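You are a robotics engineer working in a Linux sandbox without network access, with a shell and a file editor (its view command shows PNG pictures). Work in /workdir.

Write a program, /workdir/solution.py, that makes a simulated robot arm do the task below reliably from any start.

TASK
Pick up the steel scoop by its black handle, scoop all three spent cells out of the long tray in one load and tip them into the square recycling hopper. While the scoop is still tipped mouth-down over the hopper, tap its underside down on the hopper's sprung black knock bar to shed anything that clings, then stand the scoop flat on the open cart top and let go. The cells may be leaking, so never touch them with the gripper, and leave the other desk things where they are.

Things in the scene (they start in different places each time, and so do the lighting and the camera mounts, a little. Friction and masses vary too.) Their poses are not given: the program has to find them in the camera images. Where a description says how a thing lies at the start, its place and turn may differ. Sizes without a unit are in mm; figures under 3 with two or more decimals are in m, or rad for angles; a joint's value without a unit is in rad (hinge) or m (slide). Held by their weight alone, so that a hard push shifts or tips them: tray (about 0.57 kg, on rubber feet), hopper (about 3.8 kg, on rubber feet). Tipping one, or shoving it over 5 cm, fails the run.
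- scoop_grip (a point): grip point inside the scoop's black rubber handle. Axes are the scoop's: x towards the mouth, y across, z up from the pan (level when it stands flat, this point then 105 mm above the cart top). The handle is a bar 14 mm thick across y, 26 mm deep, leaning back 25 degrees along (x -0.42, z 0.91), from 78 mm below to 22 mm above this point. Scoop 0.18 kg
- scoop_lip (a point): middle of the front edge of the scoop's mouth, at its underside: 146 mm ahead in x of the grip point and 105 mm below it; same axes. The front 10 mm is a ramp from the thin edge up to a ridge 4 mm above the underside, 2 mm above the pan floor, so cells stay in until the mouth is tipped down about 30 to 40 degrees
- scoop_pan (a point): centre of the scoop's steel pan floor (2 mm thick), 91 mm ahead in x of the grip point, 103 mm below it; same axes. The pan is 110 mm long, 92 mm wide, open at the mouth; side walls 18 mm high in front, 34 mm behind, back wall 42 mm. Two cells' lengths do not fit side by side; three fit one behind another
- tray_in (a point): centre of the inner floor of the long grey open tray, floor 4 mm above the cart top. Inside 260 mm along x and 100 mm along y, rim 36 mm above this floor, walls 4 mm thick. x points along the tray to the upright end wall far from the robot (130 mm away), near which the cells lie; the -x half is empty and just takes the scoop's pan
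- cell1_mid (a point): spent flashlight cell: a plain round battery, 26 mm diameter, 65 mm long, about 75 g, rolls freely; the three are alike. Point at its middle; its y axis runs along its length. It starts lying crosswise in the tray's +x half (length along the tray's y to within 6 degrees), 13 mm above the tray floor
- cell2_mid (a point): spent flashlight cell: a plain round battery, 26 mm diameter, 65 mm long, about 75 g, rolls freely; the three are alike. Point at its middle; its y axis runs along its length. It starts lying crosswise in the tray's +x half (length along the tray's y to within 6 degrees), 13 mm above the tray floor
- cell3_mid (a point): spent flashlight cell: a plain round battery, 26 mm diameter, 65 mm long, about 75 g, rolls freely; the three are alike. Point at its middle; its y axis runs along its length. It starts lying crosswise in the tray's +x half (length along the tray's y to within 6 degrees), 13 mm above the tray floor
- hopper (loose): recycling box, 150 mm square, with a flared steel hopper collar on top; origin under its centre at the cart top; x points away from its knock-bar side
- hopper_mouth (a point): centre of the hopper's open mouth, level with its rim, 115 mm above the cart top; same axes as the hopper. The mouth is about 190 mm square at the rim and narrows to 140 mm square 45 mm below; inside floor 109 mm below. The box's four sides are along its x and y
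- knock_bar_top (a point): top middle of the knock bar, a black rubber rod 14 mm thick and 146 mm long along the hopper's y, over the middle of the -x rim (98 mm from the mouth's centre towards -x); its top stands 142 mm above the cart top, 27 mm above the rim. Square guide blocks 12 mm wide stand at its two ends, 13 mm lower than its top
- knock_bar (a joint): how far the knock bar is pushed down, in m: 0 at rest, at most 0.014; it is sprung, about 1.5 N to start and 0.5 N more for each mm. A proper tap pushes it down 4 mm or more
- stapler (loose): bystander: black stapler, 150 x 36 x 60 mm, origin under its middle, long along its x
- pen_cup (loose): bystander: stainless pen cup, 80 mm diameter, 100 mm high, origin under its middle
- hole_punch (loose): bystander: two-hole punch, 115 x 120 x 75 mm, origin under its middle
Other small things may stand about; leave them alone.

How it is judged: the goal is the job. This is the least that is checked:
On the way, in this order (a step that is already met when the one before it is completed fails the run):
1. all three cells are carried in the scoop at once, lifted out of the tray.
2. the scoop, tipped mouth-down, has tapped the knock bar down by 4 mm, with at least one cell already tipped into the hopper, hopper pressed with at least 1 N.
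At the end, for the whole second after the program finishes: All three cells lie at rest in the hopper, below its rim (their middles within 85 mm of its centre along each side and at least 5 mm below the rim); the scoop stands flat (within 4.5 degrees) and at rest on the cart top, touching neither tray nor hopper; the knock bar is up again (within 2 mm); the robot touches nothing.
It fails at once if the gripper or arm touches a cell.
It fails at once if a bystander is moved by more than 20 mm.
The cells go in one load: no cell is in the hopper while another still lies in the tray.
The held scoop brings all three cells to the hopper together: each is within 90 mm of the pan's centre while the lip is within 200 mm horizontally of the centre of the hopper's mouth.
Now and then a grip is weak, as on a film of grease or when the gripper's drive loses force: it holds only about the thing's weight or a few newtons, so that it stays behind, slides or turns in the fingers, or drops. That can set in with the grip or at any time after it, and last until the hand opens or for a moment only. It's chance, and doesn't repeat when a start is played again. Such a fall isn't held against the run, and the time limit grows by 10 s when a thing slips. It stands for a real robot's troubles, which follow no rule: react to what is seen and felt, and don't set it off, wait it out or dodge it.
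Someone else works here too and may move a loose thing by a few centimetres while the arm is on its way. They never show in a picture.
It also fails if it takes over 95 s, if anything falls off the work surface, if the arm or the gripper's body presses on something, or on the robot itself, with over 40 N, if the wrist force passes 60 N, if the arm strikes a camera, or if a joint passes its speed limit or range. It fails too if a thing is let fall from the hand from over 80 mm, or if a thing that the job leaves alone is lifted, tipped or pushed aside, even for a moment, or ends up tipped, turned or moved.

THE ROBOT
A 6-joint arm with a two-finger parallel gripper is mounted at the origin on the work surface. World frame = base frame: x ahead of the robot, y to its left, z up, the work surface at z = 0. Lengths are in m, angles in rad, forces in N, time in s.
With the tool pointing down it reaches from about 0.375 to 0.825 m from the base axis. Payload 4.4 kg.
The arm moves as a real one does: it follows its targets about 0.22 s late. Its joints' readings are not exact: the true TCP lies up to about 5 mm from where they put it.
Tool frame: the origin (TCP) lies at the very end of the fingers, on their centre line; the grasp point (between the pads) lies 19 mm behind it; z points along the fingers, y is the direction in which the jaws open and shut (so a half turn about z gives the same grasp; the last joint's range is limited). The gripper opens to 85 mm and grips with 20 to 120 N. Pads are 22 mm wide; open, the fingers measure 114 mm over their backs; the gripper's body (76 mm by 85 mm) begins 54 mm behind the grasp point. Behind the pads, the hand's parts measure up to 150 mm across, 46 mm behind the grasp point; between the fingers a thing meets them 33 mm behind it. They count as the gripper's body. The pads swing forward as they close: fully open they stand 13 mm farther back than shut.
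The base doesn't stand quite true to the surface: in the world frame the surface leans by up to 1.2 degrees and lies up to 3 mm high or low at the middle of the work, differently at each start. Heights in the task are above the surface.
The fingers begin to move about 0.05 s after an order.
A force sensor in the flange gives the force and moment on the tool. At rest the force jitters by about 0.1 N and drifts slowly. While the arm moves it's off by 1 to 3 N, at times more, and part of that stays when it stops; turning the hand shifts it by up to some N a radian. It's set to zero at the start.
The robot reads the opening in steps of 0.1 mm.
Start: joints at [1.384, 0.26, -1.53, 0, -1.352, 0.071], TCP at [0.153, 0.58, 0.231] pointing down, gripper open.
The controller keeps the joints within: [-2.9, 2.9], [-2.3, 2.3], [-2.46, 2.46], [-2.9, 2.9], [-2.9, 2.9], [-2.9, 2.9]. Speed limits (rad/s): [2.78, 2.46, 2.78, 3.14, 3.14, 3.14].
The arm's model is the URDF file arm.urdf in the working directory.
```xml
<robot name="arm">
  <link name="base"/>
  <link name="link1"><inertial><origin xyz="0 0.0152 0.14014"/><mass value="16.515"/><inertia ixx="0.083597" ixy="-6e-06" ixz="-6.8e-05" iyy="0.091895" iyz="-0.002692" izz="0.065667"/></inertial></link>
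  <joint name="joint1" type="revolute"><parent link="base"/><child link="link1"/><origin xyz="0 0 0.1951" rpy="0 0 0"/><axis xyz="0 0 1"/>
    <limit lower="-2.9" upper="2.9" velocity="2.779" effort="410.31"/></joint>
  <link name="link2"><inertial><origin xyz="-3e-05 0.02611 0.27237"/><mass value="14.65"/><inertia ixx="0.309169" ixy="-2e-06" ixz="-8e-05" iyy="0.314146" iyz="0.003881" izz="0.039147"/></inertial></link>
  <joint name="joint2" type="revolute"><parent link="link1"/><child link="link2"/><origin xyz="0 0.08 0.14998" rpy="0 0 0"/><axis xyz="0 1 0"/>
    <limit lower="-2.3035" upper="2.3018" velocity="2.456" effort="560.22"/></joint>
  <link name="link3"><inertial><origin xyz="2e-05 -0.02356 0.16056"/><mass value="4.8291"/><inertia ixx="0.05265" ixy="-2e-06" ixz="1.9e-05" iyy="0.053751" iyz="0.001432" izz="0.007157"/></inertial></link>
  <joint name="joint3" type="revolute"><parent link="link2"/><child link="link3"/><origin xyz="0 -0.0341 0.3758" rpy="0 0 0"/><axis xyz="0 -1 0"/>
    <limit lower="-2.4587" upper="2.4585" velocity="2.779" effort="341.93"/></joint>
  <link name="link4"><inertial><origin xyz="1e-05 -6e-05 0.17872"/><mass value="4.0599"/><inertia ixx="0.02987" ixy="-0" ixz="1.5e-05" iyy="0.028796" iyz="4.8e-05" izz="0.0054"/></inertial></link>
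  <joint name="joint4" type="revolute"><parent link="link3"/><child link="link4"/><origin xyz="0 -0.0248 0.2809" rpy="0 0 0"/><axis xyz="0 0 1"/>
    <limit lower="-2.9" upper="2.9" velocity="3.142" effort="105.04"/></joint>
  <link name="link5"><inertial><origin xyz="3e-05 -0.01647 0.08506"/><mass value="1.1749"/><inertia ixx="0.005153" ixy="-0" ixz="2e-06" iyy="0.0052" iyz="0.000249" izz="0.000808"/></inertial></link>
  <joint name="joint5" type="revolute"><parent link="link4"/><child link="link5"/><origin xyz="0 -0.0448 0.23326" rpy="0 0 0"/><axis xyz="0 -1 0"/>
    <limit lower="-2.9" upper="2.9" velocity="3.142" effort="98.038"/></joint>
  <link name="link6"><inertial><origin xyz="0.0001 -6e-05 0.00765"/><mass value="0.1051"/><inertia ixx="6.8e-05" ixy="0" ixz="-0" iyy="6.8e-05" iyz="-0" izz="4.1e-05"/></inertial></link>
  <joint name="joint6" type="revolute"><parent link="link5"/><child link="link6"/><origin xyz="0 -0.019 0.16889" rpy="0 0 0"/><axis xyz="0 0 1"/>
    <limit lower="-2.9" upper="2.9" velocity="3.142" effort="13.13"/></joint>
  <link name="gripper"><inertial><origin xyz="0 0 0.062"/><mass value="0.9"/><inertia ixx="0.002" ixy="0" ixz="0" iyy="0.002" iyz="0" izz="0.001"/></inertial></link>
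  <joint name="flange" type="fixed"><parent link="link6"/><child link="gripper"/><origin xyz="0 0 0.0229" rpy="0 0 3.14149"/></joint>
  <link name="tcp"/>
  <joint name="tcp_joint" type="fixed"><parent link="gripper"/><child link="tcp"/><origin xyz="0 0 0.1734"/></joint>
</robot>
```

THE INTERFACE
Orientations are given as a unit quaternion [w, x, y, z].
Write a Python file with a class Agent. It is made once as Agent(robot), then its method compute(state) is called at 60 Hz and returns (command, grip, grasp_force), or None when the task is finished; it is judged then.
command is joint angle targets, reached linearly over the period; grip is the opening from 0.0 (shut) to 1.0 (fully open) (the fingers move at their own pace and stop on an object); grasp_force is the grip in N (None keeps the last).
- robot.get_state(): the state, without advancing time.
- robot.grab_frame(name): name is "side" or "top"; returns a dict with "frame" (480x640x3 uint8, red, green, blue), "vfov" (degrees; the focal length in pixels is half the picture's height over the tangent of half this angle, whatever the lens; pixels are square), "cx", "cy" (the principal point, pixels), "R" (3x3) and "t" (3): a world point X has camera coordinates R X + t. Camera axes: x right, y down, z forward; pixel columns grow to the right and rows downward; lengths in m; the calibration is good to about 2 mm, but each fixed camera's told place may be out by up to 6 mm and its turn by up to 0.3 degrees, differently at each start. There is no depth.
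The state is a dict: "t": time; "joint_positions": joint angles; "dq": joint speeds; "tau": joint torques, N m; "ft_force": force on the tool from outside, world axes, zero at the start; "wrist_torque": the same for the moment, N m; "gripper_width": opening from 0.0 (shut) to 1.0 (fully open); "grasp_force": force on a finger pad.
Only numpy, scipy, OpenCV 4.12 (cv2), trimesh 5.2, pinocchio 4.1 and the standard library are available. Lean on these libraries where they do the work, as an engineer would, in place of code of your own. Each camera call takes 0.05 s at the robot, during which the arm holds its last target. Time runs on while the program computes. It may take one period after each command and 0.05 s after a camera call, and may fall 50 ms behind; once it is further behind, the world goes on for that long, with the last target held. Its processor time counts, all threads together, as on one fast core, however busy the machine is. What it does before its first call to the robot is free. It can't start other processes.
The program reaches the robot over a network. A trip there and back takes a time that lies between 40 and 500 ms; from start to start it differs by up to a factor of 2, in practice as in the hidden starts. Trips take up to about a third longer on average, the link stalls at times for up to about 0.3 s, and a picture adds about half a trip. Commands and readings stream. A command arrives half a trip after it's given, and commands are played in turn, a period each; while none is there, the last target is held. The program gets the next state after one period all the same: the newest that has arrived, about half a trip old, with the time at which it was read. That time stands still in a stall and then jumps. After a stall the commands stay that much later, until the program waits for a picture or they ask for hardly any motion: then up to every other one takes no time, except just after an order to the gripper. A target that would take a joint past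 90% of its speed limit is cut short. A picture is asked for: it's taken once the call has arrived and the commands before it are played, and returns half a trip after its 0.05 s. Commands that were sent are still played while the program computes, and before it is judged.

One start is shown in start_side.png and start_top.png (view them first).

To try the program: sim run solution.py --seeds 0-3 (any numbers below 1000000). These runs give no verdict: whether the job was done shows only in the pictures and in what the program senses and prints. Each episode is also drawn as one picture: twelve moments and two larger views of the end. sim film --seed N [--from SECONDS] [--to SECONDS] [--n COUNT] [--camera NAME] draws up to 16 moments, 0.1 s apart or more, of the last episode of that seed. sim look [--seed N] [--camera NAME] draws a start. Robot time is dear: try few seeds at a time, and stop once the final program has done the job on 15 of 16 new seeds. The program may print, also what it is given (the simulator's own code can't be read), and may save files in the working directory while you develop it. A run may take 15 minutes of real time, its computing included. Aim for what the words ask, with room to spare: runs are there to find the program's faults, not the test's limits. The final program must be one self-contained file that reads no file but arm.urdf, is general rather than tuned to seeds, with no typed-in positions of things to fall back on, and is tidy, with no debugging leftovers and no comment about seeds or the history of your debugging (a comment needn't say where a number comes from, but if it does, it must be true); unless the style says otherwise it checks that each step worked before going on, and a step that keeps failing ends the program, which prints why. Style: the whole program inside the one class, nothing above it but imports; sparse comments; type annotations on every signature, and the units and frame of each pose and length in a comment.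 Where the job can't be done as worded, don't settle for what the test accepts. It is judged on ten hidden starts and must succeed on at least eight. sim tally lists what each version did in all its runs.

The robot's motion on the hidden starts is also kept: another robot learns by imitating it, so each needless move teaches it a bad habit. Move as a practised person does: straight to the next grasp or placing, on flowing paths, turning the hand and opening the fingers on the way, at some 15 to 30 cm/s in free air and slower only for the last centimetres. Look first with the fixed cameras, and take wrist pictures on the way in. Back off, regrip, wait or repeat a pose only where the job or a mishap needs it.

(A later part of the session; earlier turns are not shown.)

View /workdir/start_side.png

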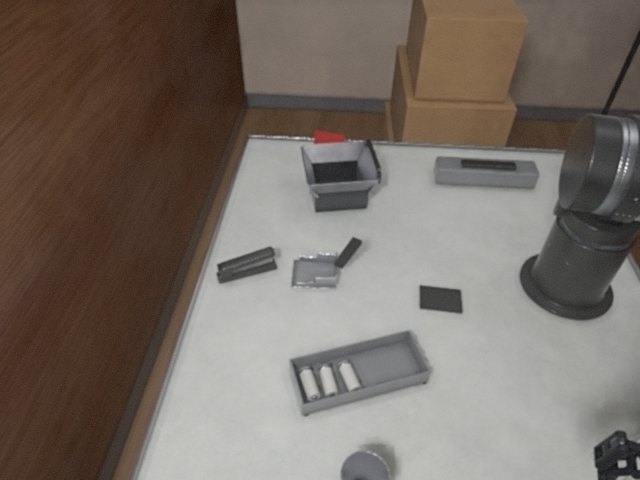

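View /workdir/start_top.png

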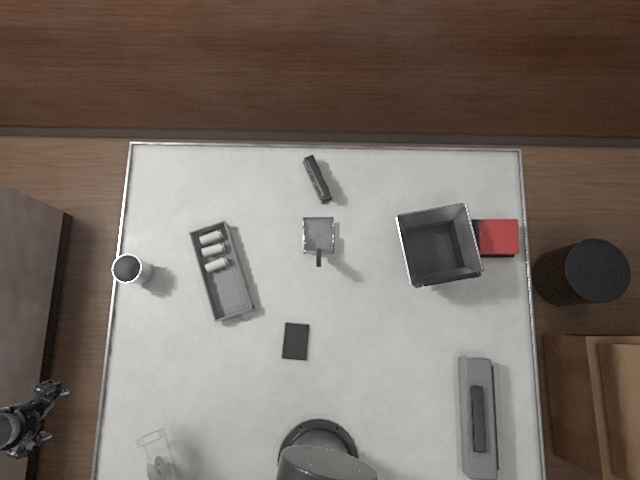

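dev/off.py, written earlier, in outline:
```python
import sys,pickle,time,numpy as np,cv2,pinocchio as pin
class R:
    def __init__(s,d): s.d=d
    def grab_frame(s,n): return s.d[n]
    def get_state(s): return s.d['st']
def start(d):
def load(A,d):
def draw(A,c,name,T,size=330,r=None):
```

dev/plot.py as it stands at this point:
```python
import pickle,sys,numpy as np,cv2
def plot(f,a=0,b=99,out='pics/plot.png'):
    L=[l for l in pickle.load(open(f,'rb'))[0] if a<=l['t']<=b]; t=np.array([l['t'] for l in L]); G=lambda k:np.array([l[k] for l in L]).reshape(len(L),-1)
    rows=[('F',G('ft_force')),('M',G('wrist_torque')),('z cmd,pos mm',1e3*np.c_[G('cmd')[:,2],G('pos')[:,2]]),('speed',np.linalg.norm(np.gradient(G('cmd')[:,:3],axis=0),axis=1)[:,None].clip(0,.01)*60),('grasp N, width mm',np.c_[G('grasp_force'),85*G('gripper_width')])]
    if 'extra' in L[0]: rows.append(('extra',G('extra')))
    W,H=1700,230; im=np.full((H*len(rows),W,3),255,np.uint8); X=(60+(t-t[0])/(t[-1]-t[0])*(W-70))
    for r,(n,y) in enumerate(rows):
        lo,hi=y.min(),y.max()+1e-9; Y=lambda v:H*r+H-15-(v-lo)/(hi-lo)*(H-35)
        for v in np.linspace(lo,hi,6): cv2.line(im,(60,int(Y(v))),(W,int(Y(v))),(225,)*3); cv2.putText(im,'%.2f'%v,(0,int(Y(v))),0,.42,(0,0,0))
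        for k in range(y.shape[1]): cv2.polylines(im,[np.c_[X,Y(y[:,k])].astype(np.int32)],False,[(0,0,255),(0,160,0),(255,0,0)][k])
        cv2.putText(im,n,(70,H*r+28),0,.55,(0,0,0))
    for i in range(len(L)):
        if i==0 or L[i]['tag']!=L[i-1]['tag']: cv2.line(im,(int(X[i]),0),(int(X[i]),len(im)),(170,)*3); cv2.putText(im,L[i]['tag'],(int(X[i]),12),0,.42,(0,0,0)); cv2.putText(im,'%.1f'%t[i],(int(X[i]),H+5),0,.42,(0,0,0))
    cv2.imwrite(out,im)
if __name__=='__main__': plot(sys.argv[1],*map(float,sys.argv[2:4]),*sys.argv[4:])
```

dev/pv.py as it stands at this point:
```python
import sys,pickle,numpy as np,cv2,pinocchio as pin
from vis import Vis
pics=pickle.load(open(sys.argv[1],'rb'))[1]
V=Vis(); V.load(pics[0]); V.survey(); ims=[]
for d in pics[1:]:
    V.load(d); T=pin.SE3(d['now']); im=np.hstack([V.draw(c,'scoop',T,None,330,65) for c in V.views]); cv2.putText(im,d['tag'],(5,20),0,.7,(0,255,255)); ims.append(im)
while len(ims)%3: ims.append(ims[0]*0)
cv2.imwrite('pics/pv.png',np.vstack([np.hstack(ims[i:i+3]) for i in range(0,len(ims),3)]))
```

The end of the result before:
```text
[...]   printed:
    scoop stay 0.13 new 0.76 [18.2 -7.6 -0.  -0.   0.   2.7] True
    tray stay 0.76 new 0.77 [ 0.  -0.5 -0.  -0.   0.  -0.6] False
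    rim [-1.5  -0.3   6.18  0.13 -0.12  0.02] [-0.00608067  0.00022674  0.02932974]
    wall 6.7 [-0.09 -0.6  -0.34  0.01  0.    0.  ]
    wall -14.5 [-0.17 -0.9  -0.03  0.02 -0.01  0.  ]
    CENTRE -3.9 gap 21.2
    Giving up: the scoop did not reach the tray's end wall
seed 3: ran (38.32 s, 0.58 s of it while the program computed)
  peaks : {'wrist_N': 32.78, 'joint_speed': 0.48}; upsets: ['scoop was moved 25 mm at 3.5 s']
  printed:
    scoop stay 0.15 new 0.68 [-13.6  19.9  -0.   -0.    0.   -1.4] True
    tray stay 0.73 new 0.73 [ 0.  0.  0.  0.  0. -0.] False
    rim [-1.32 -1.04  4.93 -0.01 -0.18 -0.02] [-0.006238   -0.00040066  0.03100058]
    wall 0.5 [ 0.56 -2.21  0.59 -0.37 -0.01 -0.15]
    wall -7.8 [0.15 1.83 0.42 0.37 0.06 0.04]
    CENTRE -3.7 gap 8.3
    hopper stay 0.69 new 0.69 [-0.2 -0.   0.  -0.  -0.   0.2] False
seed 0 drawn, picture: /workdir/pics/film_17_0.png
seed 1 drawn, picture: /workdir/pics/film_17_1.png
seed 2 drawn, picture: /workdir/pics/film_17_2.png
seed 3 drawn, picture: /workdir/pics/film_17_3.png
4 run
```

```bash
cd /workdir; cat > dev/pv.py <<'E'
from off import *
rows=[]
for sd in sys.argv[1:]:
    pics=pickle.load(open(f'data/run{sd}.pkl','rb'))[1]; A=start(pics[0]); ims=[]
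    for d in pics[1:]:
        load(A,d); T=pin.SE3(d['now']); im=np.vstack([draw(A,c,'scoop',T,330,62) for c in A.views]); cv2.putText(im,f"{sd} {d['tag']} {d['st']['t']:.1f}",(5,20),0,.6,(0,255,255)); ims.append(im)
    while len(ims)%6: ims.append(ims[0]*0)
    rows+=[np.hstack(ims[i:i+6]) for i in range(0,len(ims),6)]
cv2.imwrite('pics/pv.png',np.vstack(rows))
E
python3 dev/pv.py 1 2 3; python3 dev/plot.py data/run1.pkl 16 40
```

View /workdir/pics/pv.png

View /workdir/pics/plot.png

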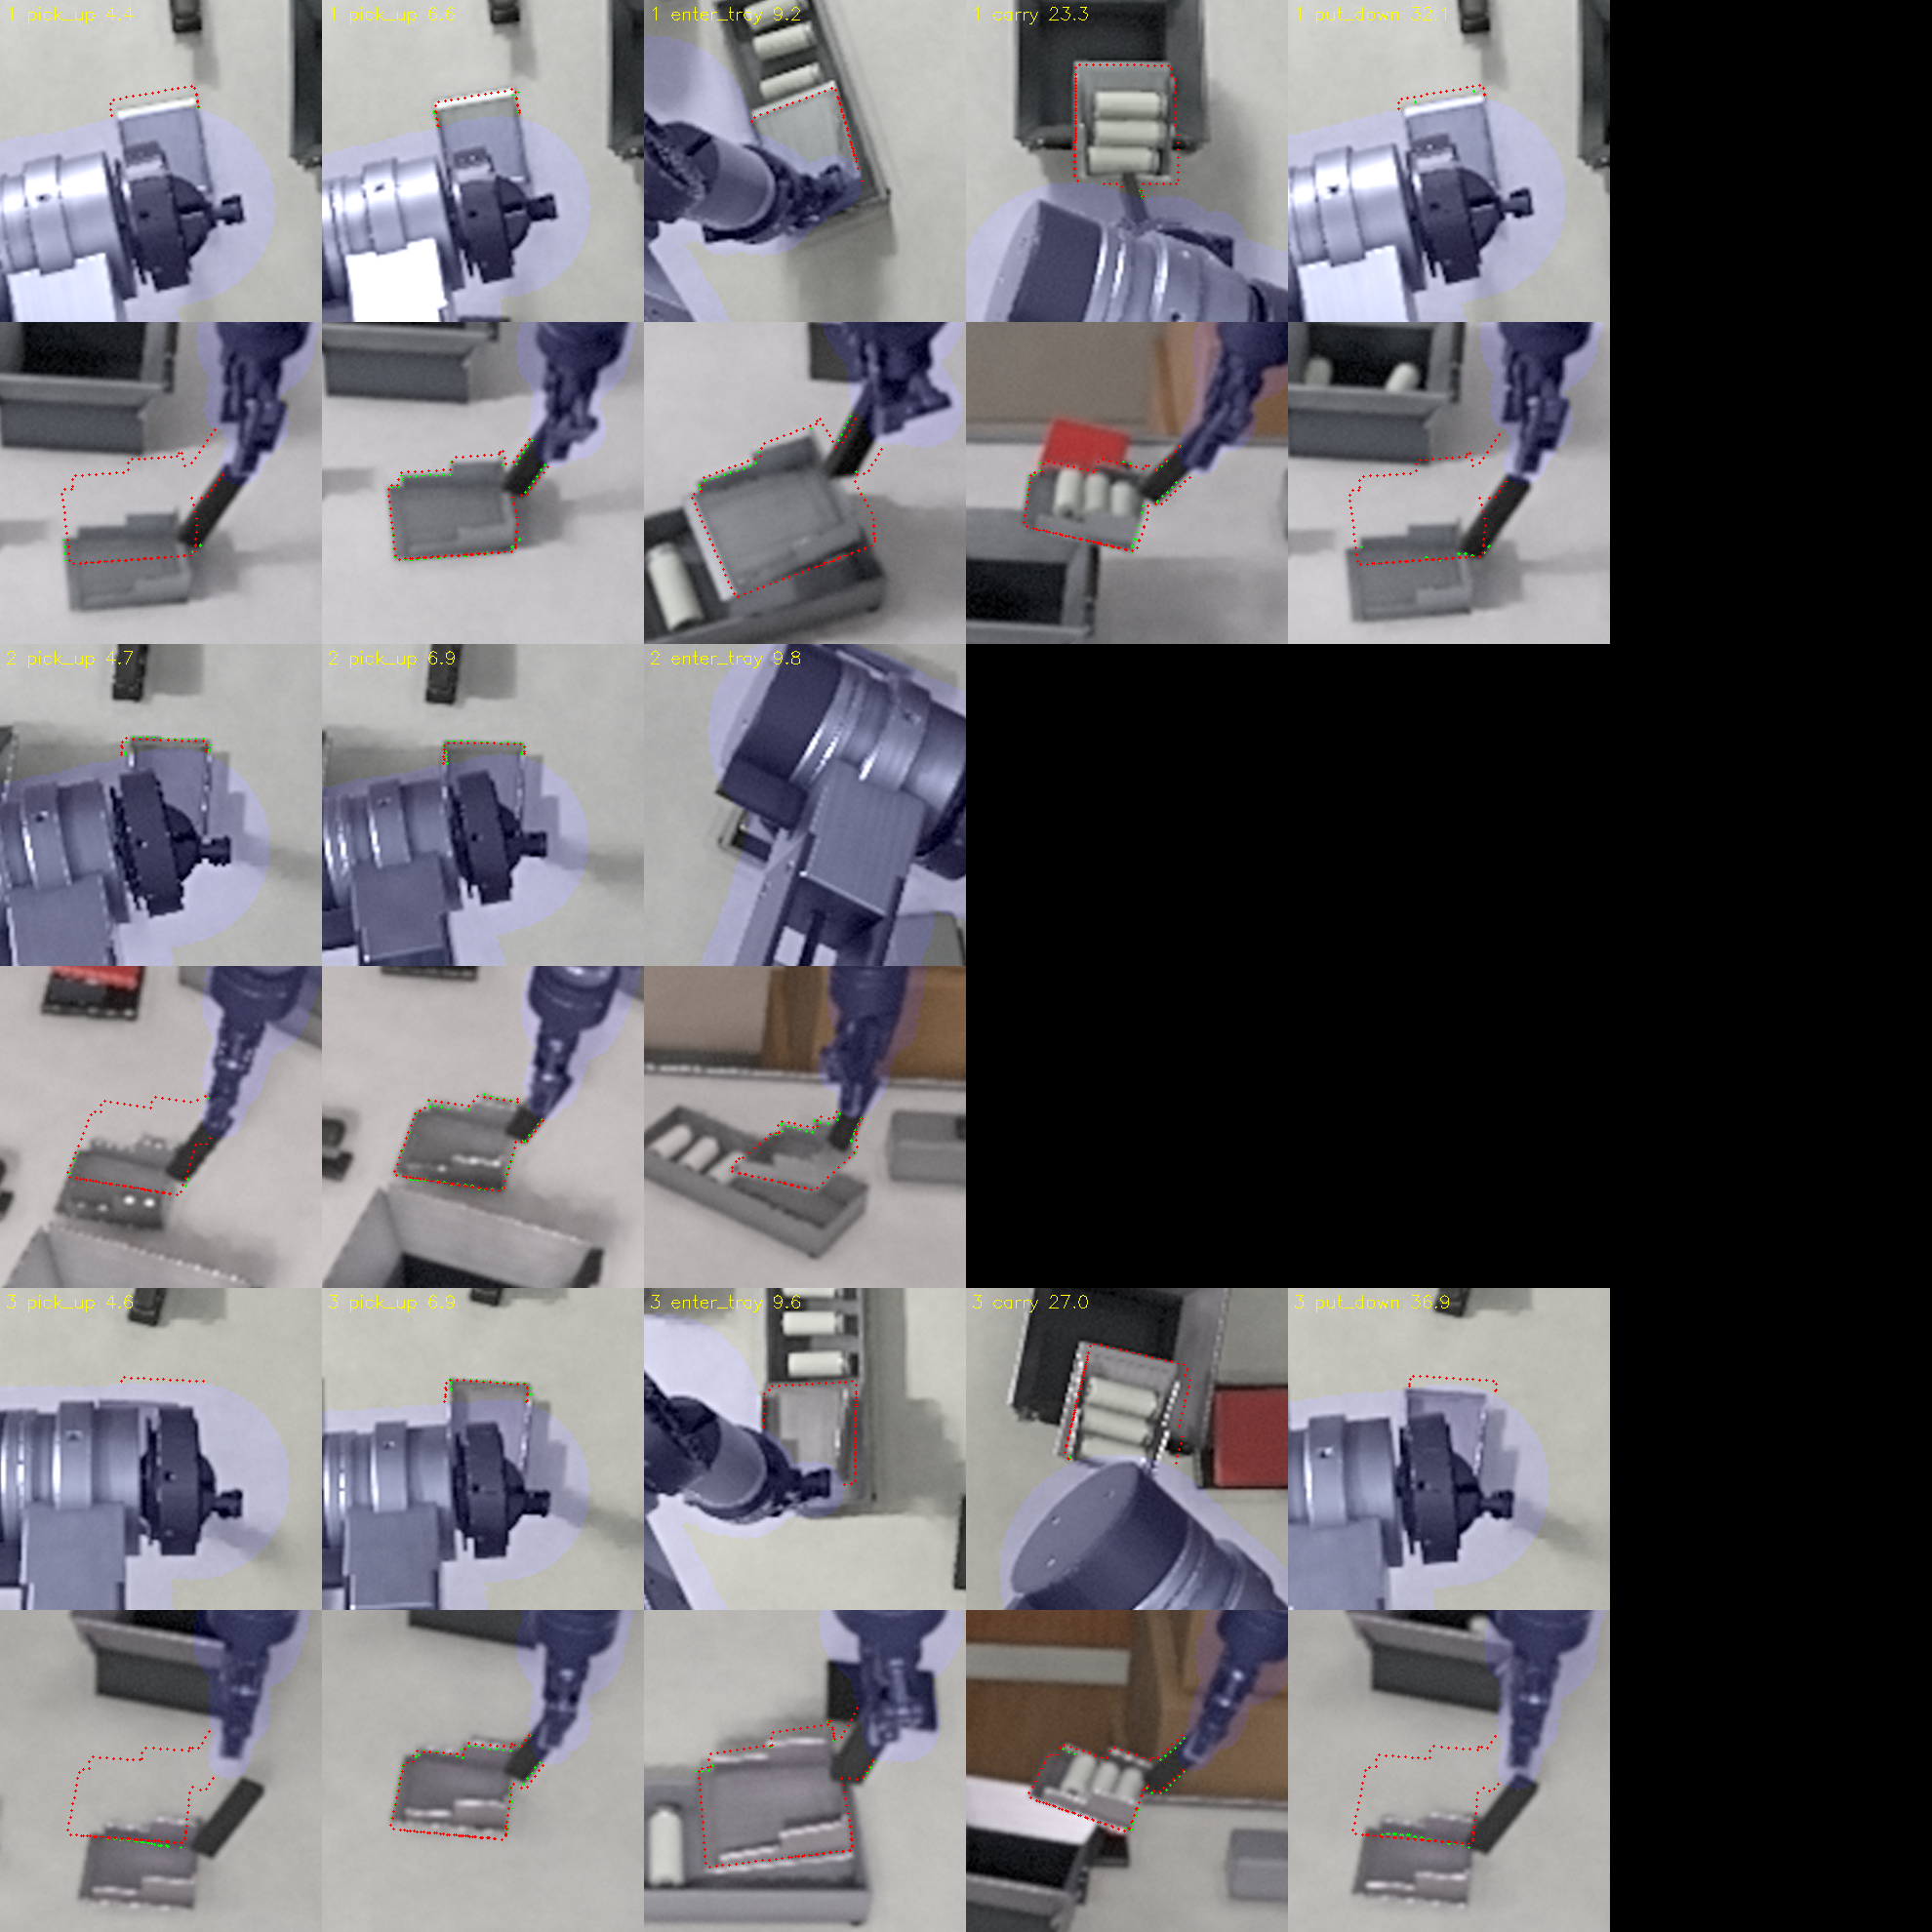

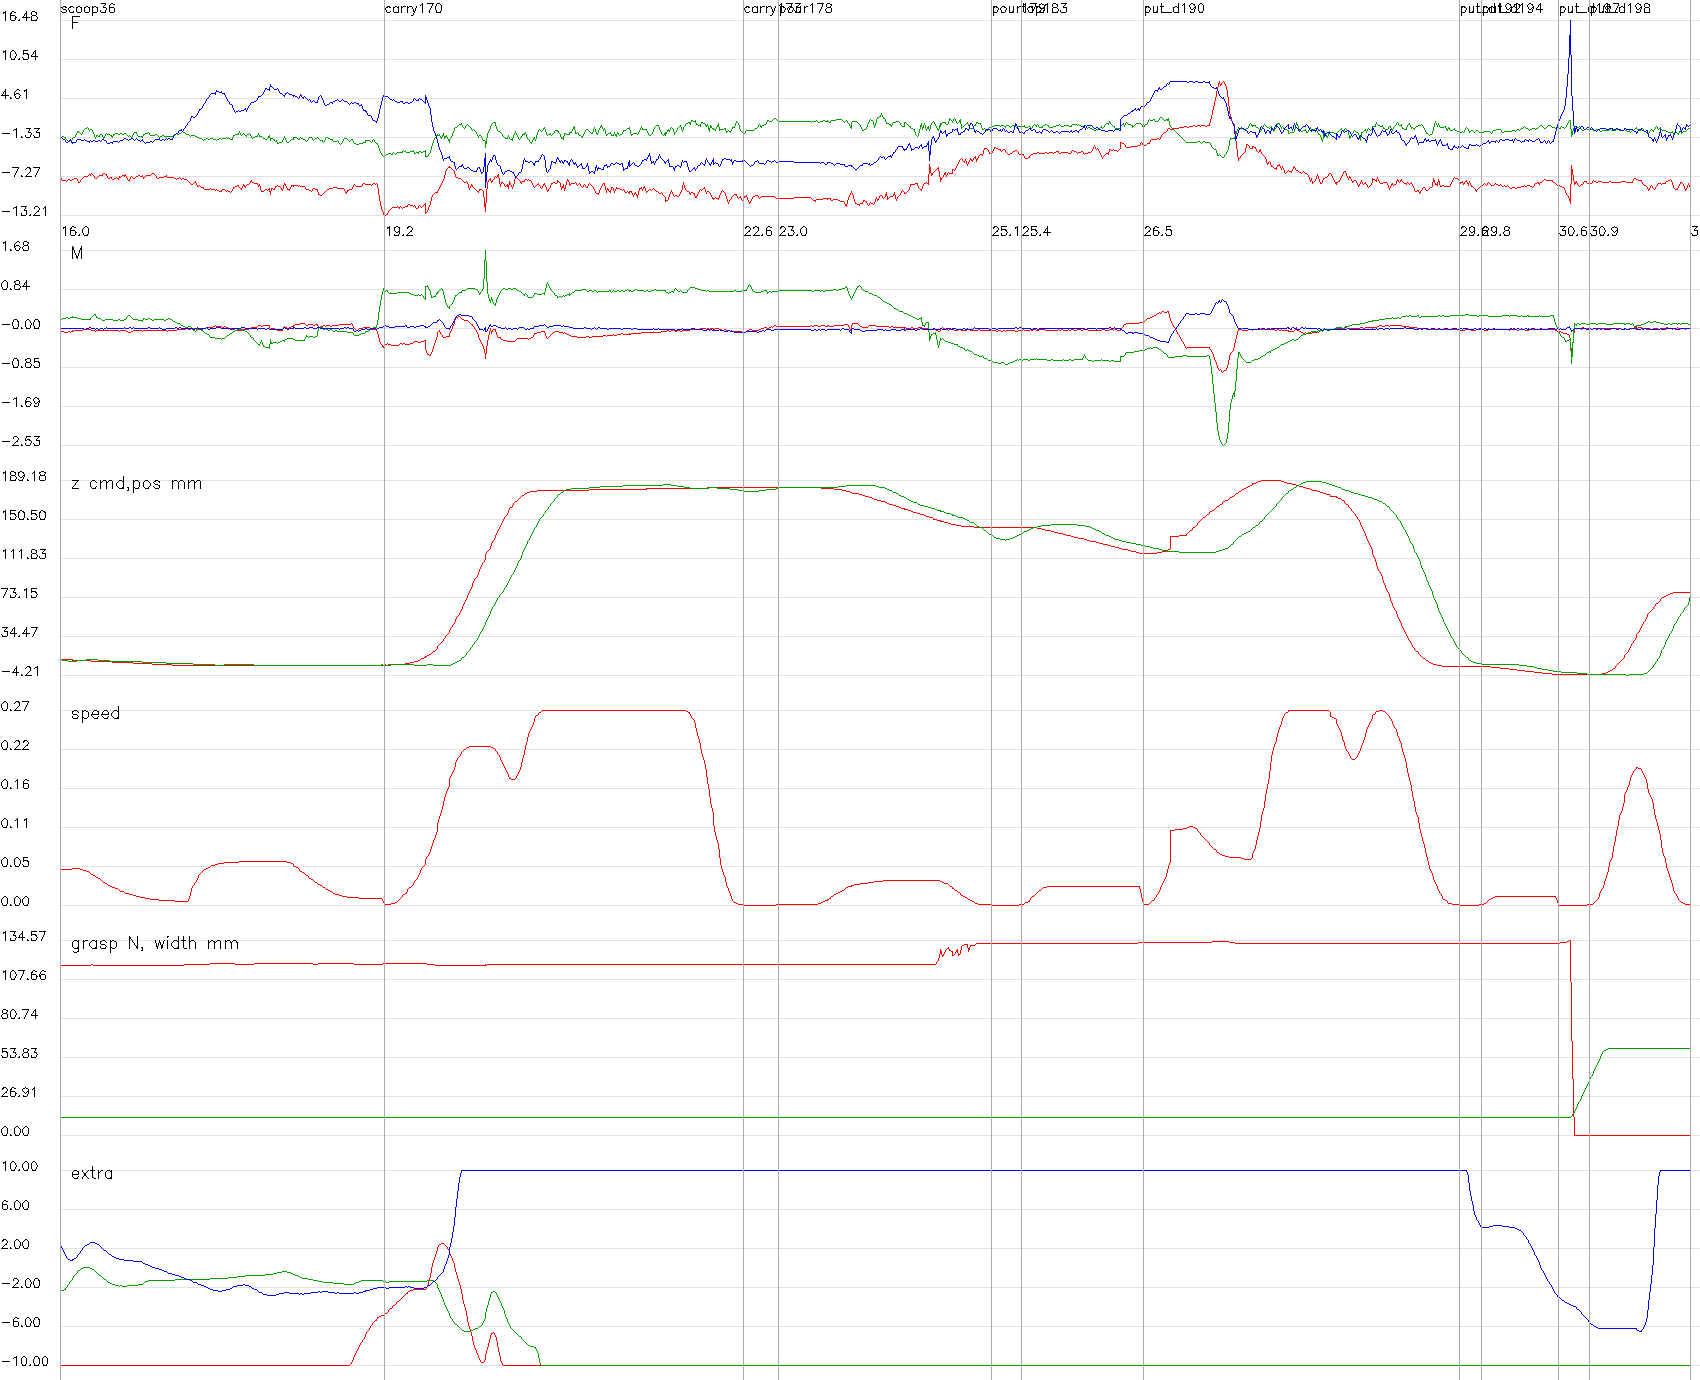

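```bash
cd /workdir; cat > dev/trk.py <<'E'
from off import *
L,pics,_=pickle.load(open('data/run3.pkl','rb'))
t=np.array([l['t'] for l in L]); Q=np.array([l['joint_positions'] for l in L]); C=np.array([l['q'] for l in L]); n=np.arange(len(L)); tau=np.array([l['tau'] for l in L])
m=np.flatnonzero((t>6.9)&(t<16)); im=np.full((1200,1700,3),255,np.uint8); X=np.linspace(0,1699,len(m))
for j in range(6):
    D=np.interp(n-15.5,n,C[:,j]); y0=100+200*j; cv2.line(im,(0,y0),(1700,y0),(200,)*3)
    for y,c in (((Q[:,j]-D)*1e4,(0,0,255)),(np.gradient(D)*60*150,(255,0,0))): cv2.polylines(im,[np.c_[X,y0-y[m]].astype(np.int32)],False,c)
cv2.imwrite('pics/z.png',im)
for sd in range(4):
    L,pics,_=pickle.load(open(f'data/run{sd}.pkl','rb')); A=start(pics[0])
    print(sd,'vision shift',vec(pin.SE3(pics[2]['held']).actInv(pin.SE3(pics[3]['held']))))
    Rm=pics[2]['now'][:3,:3]; S=[l for l in L if l['t']<pics[2]['st']['t'] and .14<l['gripper_width']<.4][:36]
    print(' '.join('%.1f:%.2f'%(l['gripper_width']*85,((l['wrist_torque']-S[0]['wrist_torque'])@Rm)[0]) for l in S))
    for d in pics[2:5]:
        load(A,d); T=pin.SE3(d['now']); mk={c:v.arm for c,v in A.views.items()}
        print('  ',d['tag'],[(c,vec(T.actInv(r[0]))[:3],round(r[1],2)) for c in mk for r in [A.locate('scoop',T,[.007,.007,0,0,0,0],{c:mk[c]})]])
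E
python3 dev/trk.py; python3 dev/plot.py data/run2.pkl 5 30
```

View /workdir/pics/z.png

View /workdir/pics/plot.png

```text
0 vision shift [-0.8 -8.3 -0.7  0.   0.   0. ]
32.7:0.00 30.2:-0.01 28.2:-0.02 27.1:0.01 26.3:0.02 25.6:0.01 24.9:0.03 24.2:0.01 23.5:-0.00 22.8:0.02 22.1:0.02 21.3:0.00 20.6:0.01 19.9:0.03 19.2:0.01 18.8:0.06 17.8:-0.00 17.2:0.01 16.7:0.07 15.8:0.16 15.2:0.34 14.7:0.36 14.0:0.30 13.6:-0.27 13.1:0.08 13.0:-0.25 12.7:-0.04
   pick_up [('top', array([-0.7, -8.3,  0. ]), np.float32(0.72)), ('side', array([-0.6, -7.3, -0. ]), np.float32(0.67))]
   enter_tray [('top', array([-6.7, -6.7, -0. ]), np.float32(0.0)), ('side', array([-3.3, 10.5, -0. ]), np.float32(0.32))]
   carry [('top', array([ 2. ,  0.4, -0. ]), np.float32(0.37)), ('side', array([-8.7, -0.4, -0. ]), np.float32(0.36))]
1 vision shift [-3.8  0.2 -0.6 -0.   0.   0. ]
31.4:0.00 30.2:-0.00 27.9:-0.00 26.4:0.01 25.6:0.01 24.9:0.00 24.5:0.00 23.5:-0.00 23.0:0.01 22.1:0.00 21.3:0.00 20.6:-0.00 20.2:0.01 19.2:0.00 18.5:-0.02 17.8:-0.00 17.2:-0.00 16.5:0.00 15.8:0.01 15.1:-0.00 14.4:-0.08 13.8:-0.34 13.4:-0.43 13.1:-0.39 13.0:-0.36 12.7:-0.36
   pick_up [('top', array([-7.5,  0.7,  0. ]), np.float32(0.67)), ('side', array([0.8, 0.7, 0. ]), np.float32(0.64))]
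   enter_tray [('top', array([ -0.3, -10.9,  -0. ]), np.float32(0.76)), ('side', array([-1.4, -0.3, -0. ]), np.float32(0.38))]
   carry [('top', array([-5.4, -8.7,  0. ]), np.float32(0.35)), ('side', array([ 4.5,  0.2, -0. ]), np.float32(0.41))]
2 vision shift [ 0.7 -0.5 -0.5  0.   0.   0. ]
32.7:0.00 30.2:0.01 27.9:-0.01 26.7:-0.00 25.9:-0.01 25.2:0.00 24.5:0.00 23.7:0.01 23.0:0.00 22.3:0.01 21.6:0.00 20.9:-0.01 20.2:0.00 19.5:-0.01 18.8:-0.01 18.1:0.01 17.4:0.12 16.7:0.10 16.0:0.09 15.8:0.00 14.7:0.10 14.0:0.08 13.4:0.57 13.3:0.36 12.9:0.49 12.6:0.41
   pick_up [('top', array([ 1.7, -1.6, -0. ]), np.float32(0.59)), ('side', array([ 0.1, -0.2,  0. ]), np.float32(0.77))]
   enter_tray [('top', array([-6.7, -6.7,  0. ]), np.float32(0.0)), ('side', array([-0.9,  6.9,  0. ]), np.float32(0.32))]
3 vision shift [  0.5 -11.6  -0.2   0.   -0.    0. ]
32.7:0.00 30.2:-0.36 27.9:-0.35 26.7:-0.35 25.9:-0.30 25.2:-0.26 24.5:-0.29 23.7:-0.28 23.0:-0.27 22.3:-0.29 21.6:-0.27 20.9:-0.29 20.2:-0.28 19.5:-0.28 18.8:-0.28 18.1:-0.29 17.4:-0.29 16.7:-0.28 16.0:-0.05 15.5:0.17 14.9:0.08 14.2:0.08 13.6:-0.19 13.3:-0.33 13.0:-0.15 12.7:-0.23
   pick_up [('top', array([ 0.9, -5.1,  0. ]), np.float32(0.65)), ('side', array([  0.3, -11.4,   0. ]), np.float32(0.75))]
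   enter_tray [('top', array([ 8.6,  5.3, -0. ]), np.float32(0.5)), ('side', array([-5.9,  1.7, -0. ]), np.float32(0.55))]
   carry [('top', array([ 6. , -6.3, -0. ]), np.float32(0.32)), ('side', array([-3.2, -4. ,  0. ]), np.float32(0.54))]
```

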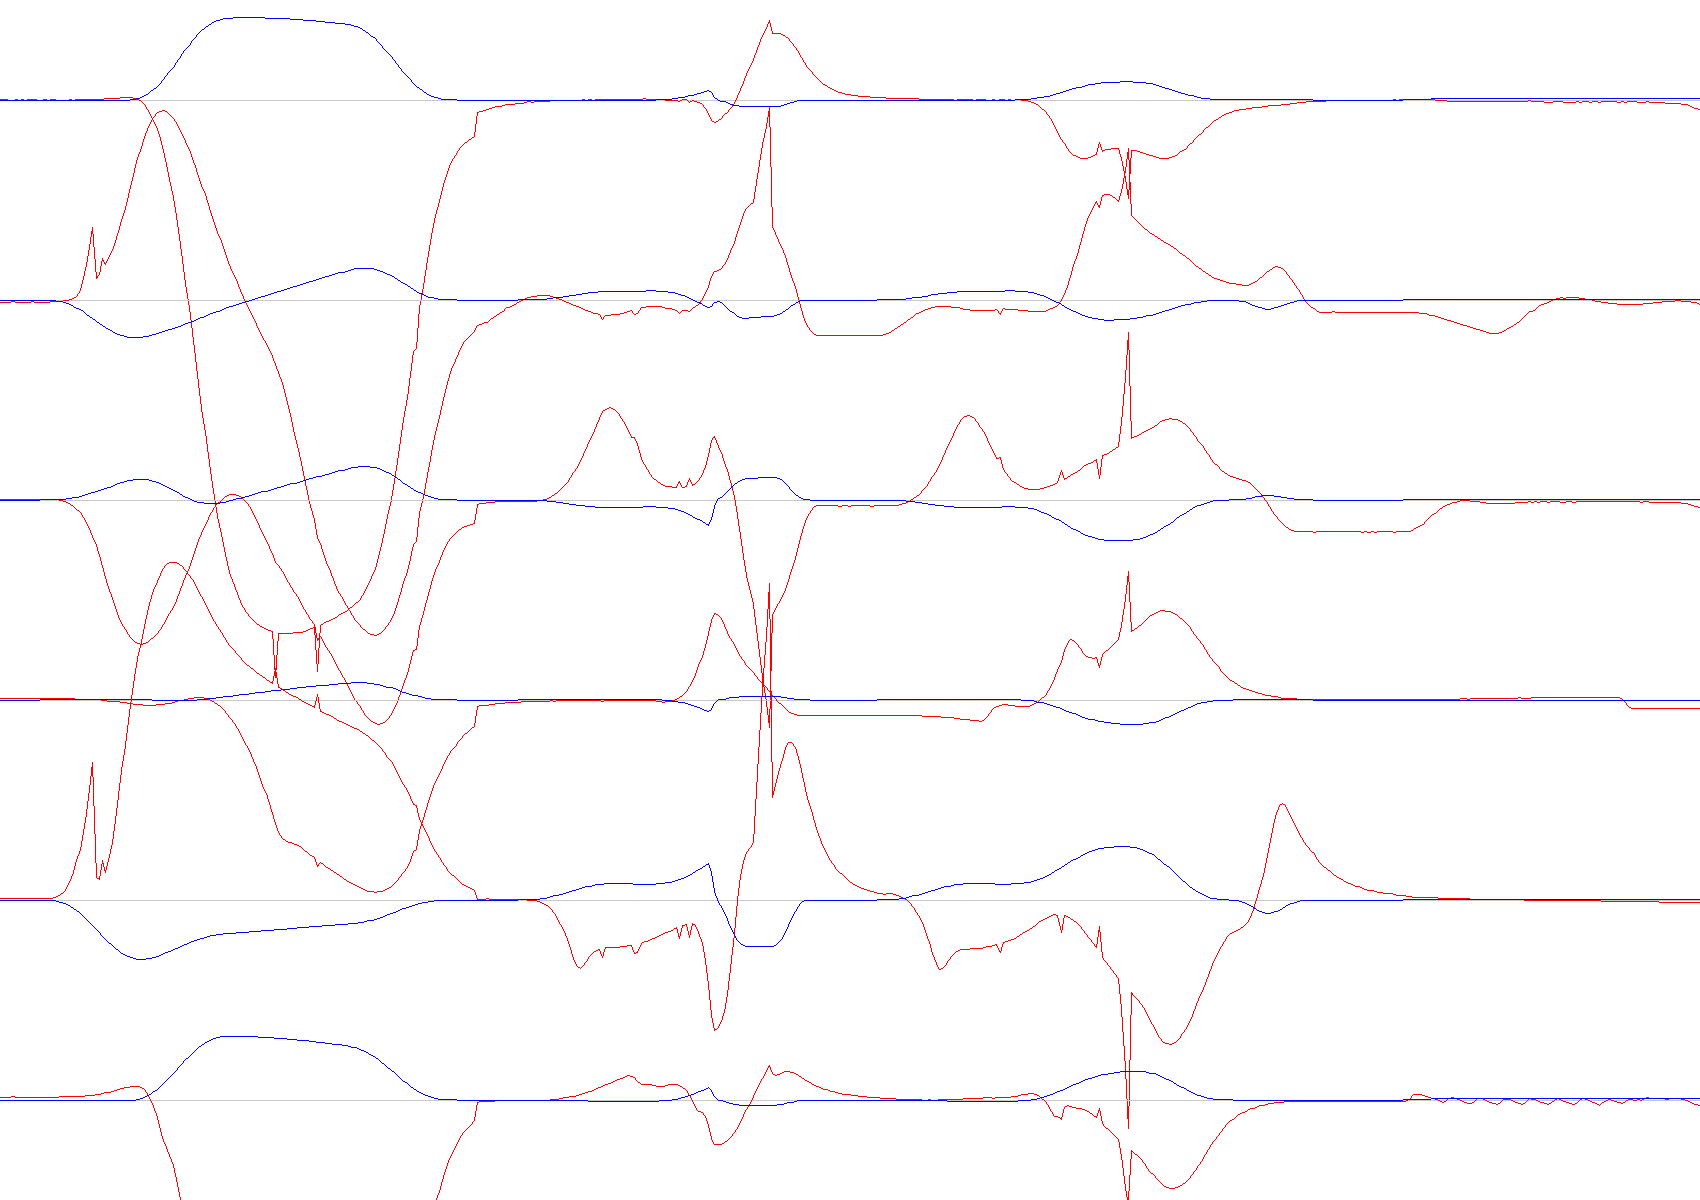

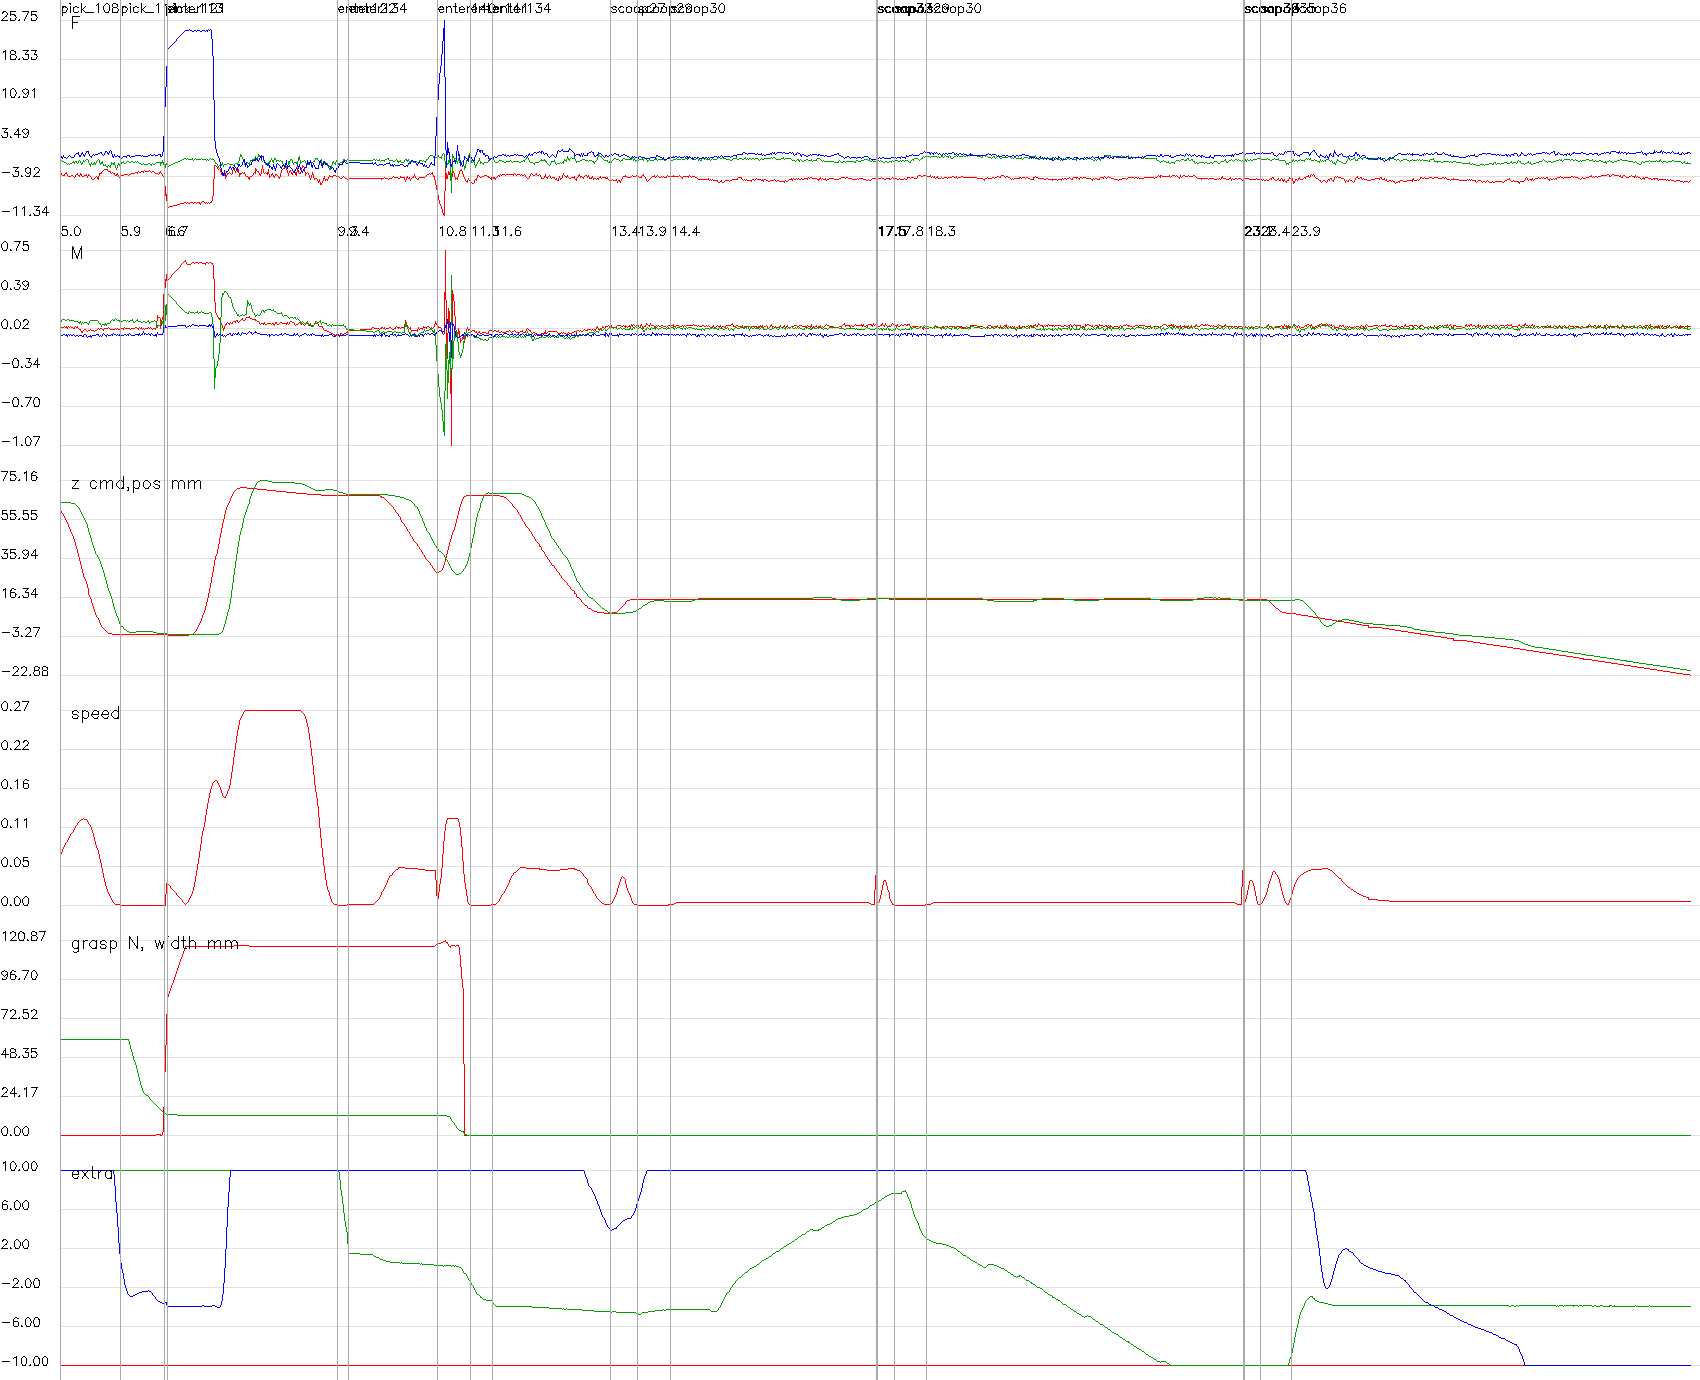

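```bash
cd /workdir; sim film --seed 2 --from 10.7 --to 11.3 --n 6 --camera side | tee /tmp/f; cp $(grep -o '/workdir.*png' /tmp/f) pics/f.png; cat > dev/dump.py <<'E'
import sys,pickle,numpy as np
np.set_printoptions(suppress=True,linewidth=200,precision=2,floatmode='fixed',sign=' ')
L=pickle.load(open(f'data/run{sys.argv[1]}.pkl','rb'))[0]
for l in [l for l in L if float(sys.argv[2])<l['t']<float(sys.argv[3])][::int(sys.argv[4])]: print(l['tag'],'%.2f'%l['t'],l['lip'],l['ft_force'],l['wrist_torque'],'%.1f %.1f'%(l['grasp_force'],85*l['gripper_width']))
E
python3 dev/dump.py 2 10.7 11.25 1; python3 dev/dump.py 3 10.5 11.3 2
```

View /workdir/pics/f.png

```text
picture: /workdir/pics/part_0_2.png
enter134 10.71 [-6.38  0.27 33.48] [-3.35 -0.12 -1.68] [ 0.02  0.00 -0.03] 117.1 12.0
enter134 10.72 [-6.42  0.27 32.55] [-4.00 -0.27 -1.82] [ 0.03 -0.01 -0.04] 117.1 12.0
enter134 10.74 [-6.44  0.24 31.65] [-3.95 -0.86 -1.92] [ 0.04  0.01 -0.05] 117.1 12.0
enter134 10.76 [-6.40  0.23 30.81] [-5.39 -0.44  1.56] [ 0.09 -0.05 -0.03] 117.7 12.0
enter134 10.78 [-6.25  0.23 30.05] [-5.86 -0.40  5.75] [ 0.05 -0.23 -0.02] 118.1 12.0
enter140 10.79 [-6.08  0.23 29.33] [-7.24 -0.51  8.96] [ 0.05 -0.35 -0.01] 118.3 12.0
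enter140 10.81 [-5.85  0.22 28.64] [-7.75 -0.04 12.24] [ 0.03 -0.47 -0.01] 118.8 12.0
enter140 10.82 [-5.58  0.19 28.00] [-8.88 -0.46 14.93] [ 0.03 -0.59  0.00] 119.0 12.0
enter140 10.84 [-5.20  0.18 27.46] [-9.64 -0.58 17.59] [ 0.02 -0.70 -0.00] 119.3 12.0
enter140 10.86 [-4.86  0.19 26.87] [-10.41   0.14  20.69] [-0.03 -0.79 -0.02] 119.6 12.0
enter140 10.88 [-4.43  0.15 26.37] [-11.18   0.32  22.66] [-0.04 -0.90 -0.01] 119.8 12.0
enter140 10.89 [-4.00  0.16 25.85] [-11.34   0.21  25.75] [-0.03 -0.98  0.00] 120.1 12.0
enter140 10.91 [-3.64  0.22 25.22] [-2.28 -2.37  4.33] [ 0.75 -0.16  0.05] 120.9 11.9
enter140 10.93 [-3.46  0.18 24.33] [-4.33 -2.27 -2.33] [-0.16 -0.10  0.02] 119.5 11.9
enter140 10.94 [-3.15  0.19 23.65] [-4.37 -1.51  2.45] [-0.26 -0.63  0.11] 119.2 11.8
enter140 10.96 [-3.26  0.20 22.67] [-3.12 -1.57  0.55] [ 0.20 -0.35  0.08] 117.7 11.6
enter140 10.97 [-3.57  0.16 21.67] [-3.64 -0.25  0.55] [ 0.17 -0.21 -0.11] 117.0 11.3
enter140 10.99 [-4.02  0.19 20.67] [-2.80 -2.45 -1.73] [-0.11 -0.42  0.08] 116.1 10.8
enter140 11.01 [-4.71  0.09 19.60] [-5.70 -7.01 -2.14] [-1.07  0.51 -0.26] 117.4 9.3
enter140 11.03 [-5.50  0.20 18.58] [-2.68  0.25 -1.37] [ 0.38 -0.36  0.06] 117.6 8.2
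enter140 11.04 [-6.31  0.15 17.73] [-3.68 -0.73 -1.02] [ 0.24 -0.01  0.03] 117.5 7.1
enter140 11.06 [-7.18  0.16 16.99] [-4.65 -0.53 -1.46] [ 0.04 -0.07 -0.03] 116.9 6.1
enter140 11.07 [-7.80  0.14 16.51] [-4.49 -0.70 -0.13] [-0.03 -0.02 -0.06] 117.2 5.1
enter140 11.09 [-8.07  0.12 16.36] [-4.63 -1.45  1.89] [-0.08 -0.02 -0.06] 117.3 4.2
enter140 11.11 [-8.01  0.09 16.53] [-3.92 -0.62  0.05] [ 0.02 -0.19 -0.07] 117.6 3.5
enter140 11.12 [-7.83  0.03 16.83] [-3.32 -1.11  0.23] [-0.03 -0.21 -0.06] 115.7 2.8
enter140 11.14 [-7.66 -0.01 17.22] [-2.89 -1.51 -1.90] [-0.11 -0.26 -0.06] 108.4 2.5
enter140 11.16 [-7.88 -0.13 17.59] [-2.78 -1.29 -1.53] [-0.09 -0.23 -0.04] 100.3 2.4
enter140 11.18 [-8.57 -0.25 18.05] [-3.09 -1.25 -2.04] [-0.09 -0.21 -0.04] 94.0 2.2
enter140 11.19 [-9.58 -0.42 18.62] [-4.11 -1.38 -1.72] [-0.04 -0.14 -0.05] 89.1 2.1
enter140 11.21 [-10.58  -0.58  19.47] [-4.16 -2.78 -0.19] [-0.11 -0.05 -0.02] 0.0 0.6
enter140 11.22 [-11.57  -0.76  20.51] [-4.94 -1.27 -0.53] [ 0.00 -0.01 -0.04] 0.0 0.1
enter140 11.24 [-12.11  -0.92  21.97] [-5.12 -0.58 -0.72] [ 0.03 -0.04 -0.06] 0.0 0.0
enter134 10.52 [-5.48  0.27 37.86] [-0.02 -2.60 -2.20] [-0.04 -0.02 -0.01] 116.9 12.2
enter134 10.55 [-6.00 -0.09 35.60] [ 0.36 -2.45 -2.49] [-0.05 -0.03 -0.01] 116.9 12.2
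enter134 10.58 [-6.25 -0.31 33.60] [-0.11 -2.48 -1.06] [ 0.03 -0.01 -0.00] 117.1 12.2
enter134 10.62 [-6.26 -0.36 31.83] [ 1.52 -2.85 -0.49] [ 0.13 -0.79 -0.03] 117.2 12.2
enter140 10.65 [-6.20 -0.38 30.18] [-1.13 -4.11 -1.71] [-0.35  0.09 -0.13] 117.0 12.2
enter140 10.68 [-6.01 -0.23 28.64] [ 0.76 -5.64 -2.37] [-0.80 -0.13 -0.26] 117.2 12.2
enter140 10.72 [-5.90  0.02 27.04] [ 1.22 -7.27 -2.21] [-1.25 -0.15 -0.35] 117.3 12.2
enter140 10.74 [-5.84  0.32 25.83] [ 1.24 -6.72 -1.90] [-1.18 -0.20 -0.32] 117.3 12.2
enter140 10.78 [-5.79  0.95 23.85] [ 0.65 -5.81 -1.93] [-0.97 -0.20 -0.25] 117.2 12.2
enter140 10.82 [-6.15  1.17 22.27] [ 1.08 -5.27 -1.29] [-0.88 -0.23 -0.20] 117.2 12.2
enter140 10.85 [-6.93  1.06 20.77] [ 1.41 -5.00 -2.12] [-0.82 -0.23 -0.18] 117.2 12.2
enter140 10.88 [-7.94  0.79 19.53] [ 0.71 -4.14 -2.65] [-0.49 -0.15 -0.11] 117.2 12.2
enter140 10.91 [-8.58  0.36 18.90] [-0.28 -2.76 -2.55] [-0.04  0.07 -0.02] 117.2 12.2
enter140 10.95 [-8.56 -0.12 18.87] [ 0.32 -2.36 -2.81] [-0.04  0.00 -0.02] 117.2 12.2
enter140 10.98 [-8.11 -0.20 19.40] [ 0.95 -2.56 -3.22] [-0.04 -0.04 -0.00] 117.2 12.2
enter140 11.02 [-8.76 -0.84 20.14] [ 1.68 -2.17 -3.21] [ 0.02 -0.15 -0.02] 117.2 12.2
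enter140 11.05 [-10.84  -2.16  21.30] [-0.01 -2.72 -3.27] [-0.04 -0.01 -0.01] 117.2 12.2
enter140 11.08 [-12.58  -3.19  23.49] [ 0.08 -2.61 -4.61] [-0.09  0.05 -0.03] 117.1 12.2
enter141 11.08 [-12.58  -3.19  23.49] [ 0.08 -2.61 -4.61] [-0.09  0.05 -0.03] 117.1 12.2
enter141 11.08 [-12.58  -3.19  23.49] [ 0.08 -2.61 -4.61] [-0.09  0.05 -0.03] 117.1 12.2
enter141 11.18 [-11.18  -2.92  36.31] [ 0.52 -1.77 -3.14] [-0.05  0.01 -0.03] 117.1 12.2
enter141 11.22 [-9.20 -2.16 41.58] [-0.03 -3.18 -1.71] [-0.04 -0.01 -0.02] 117.1 12.2
enter141 11.25 [-7.00 -1.45 46.61] [-0.07 -1.89 -2.47] [-0.02 -0.03 -0.02] 117.1 12.2
enter141 11.28 [-5.00 -0.87 50.94] [ 0.39 -2.84 -2.69] [-0.02 -0.06 -0.02] 117.2 12.2
```

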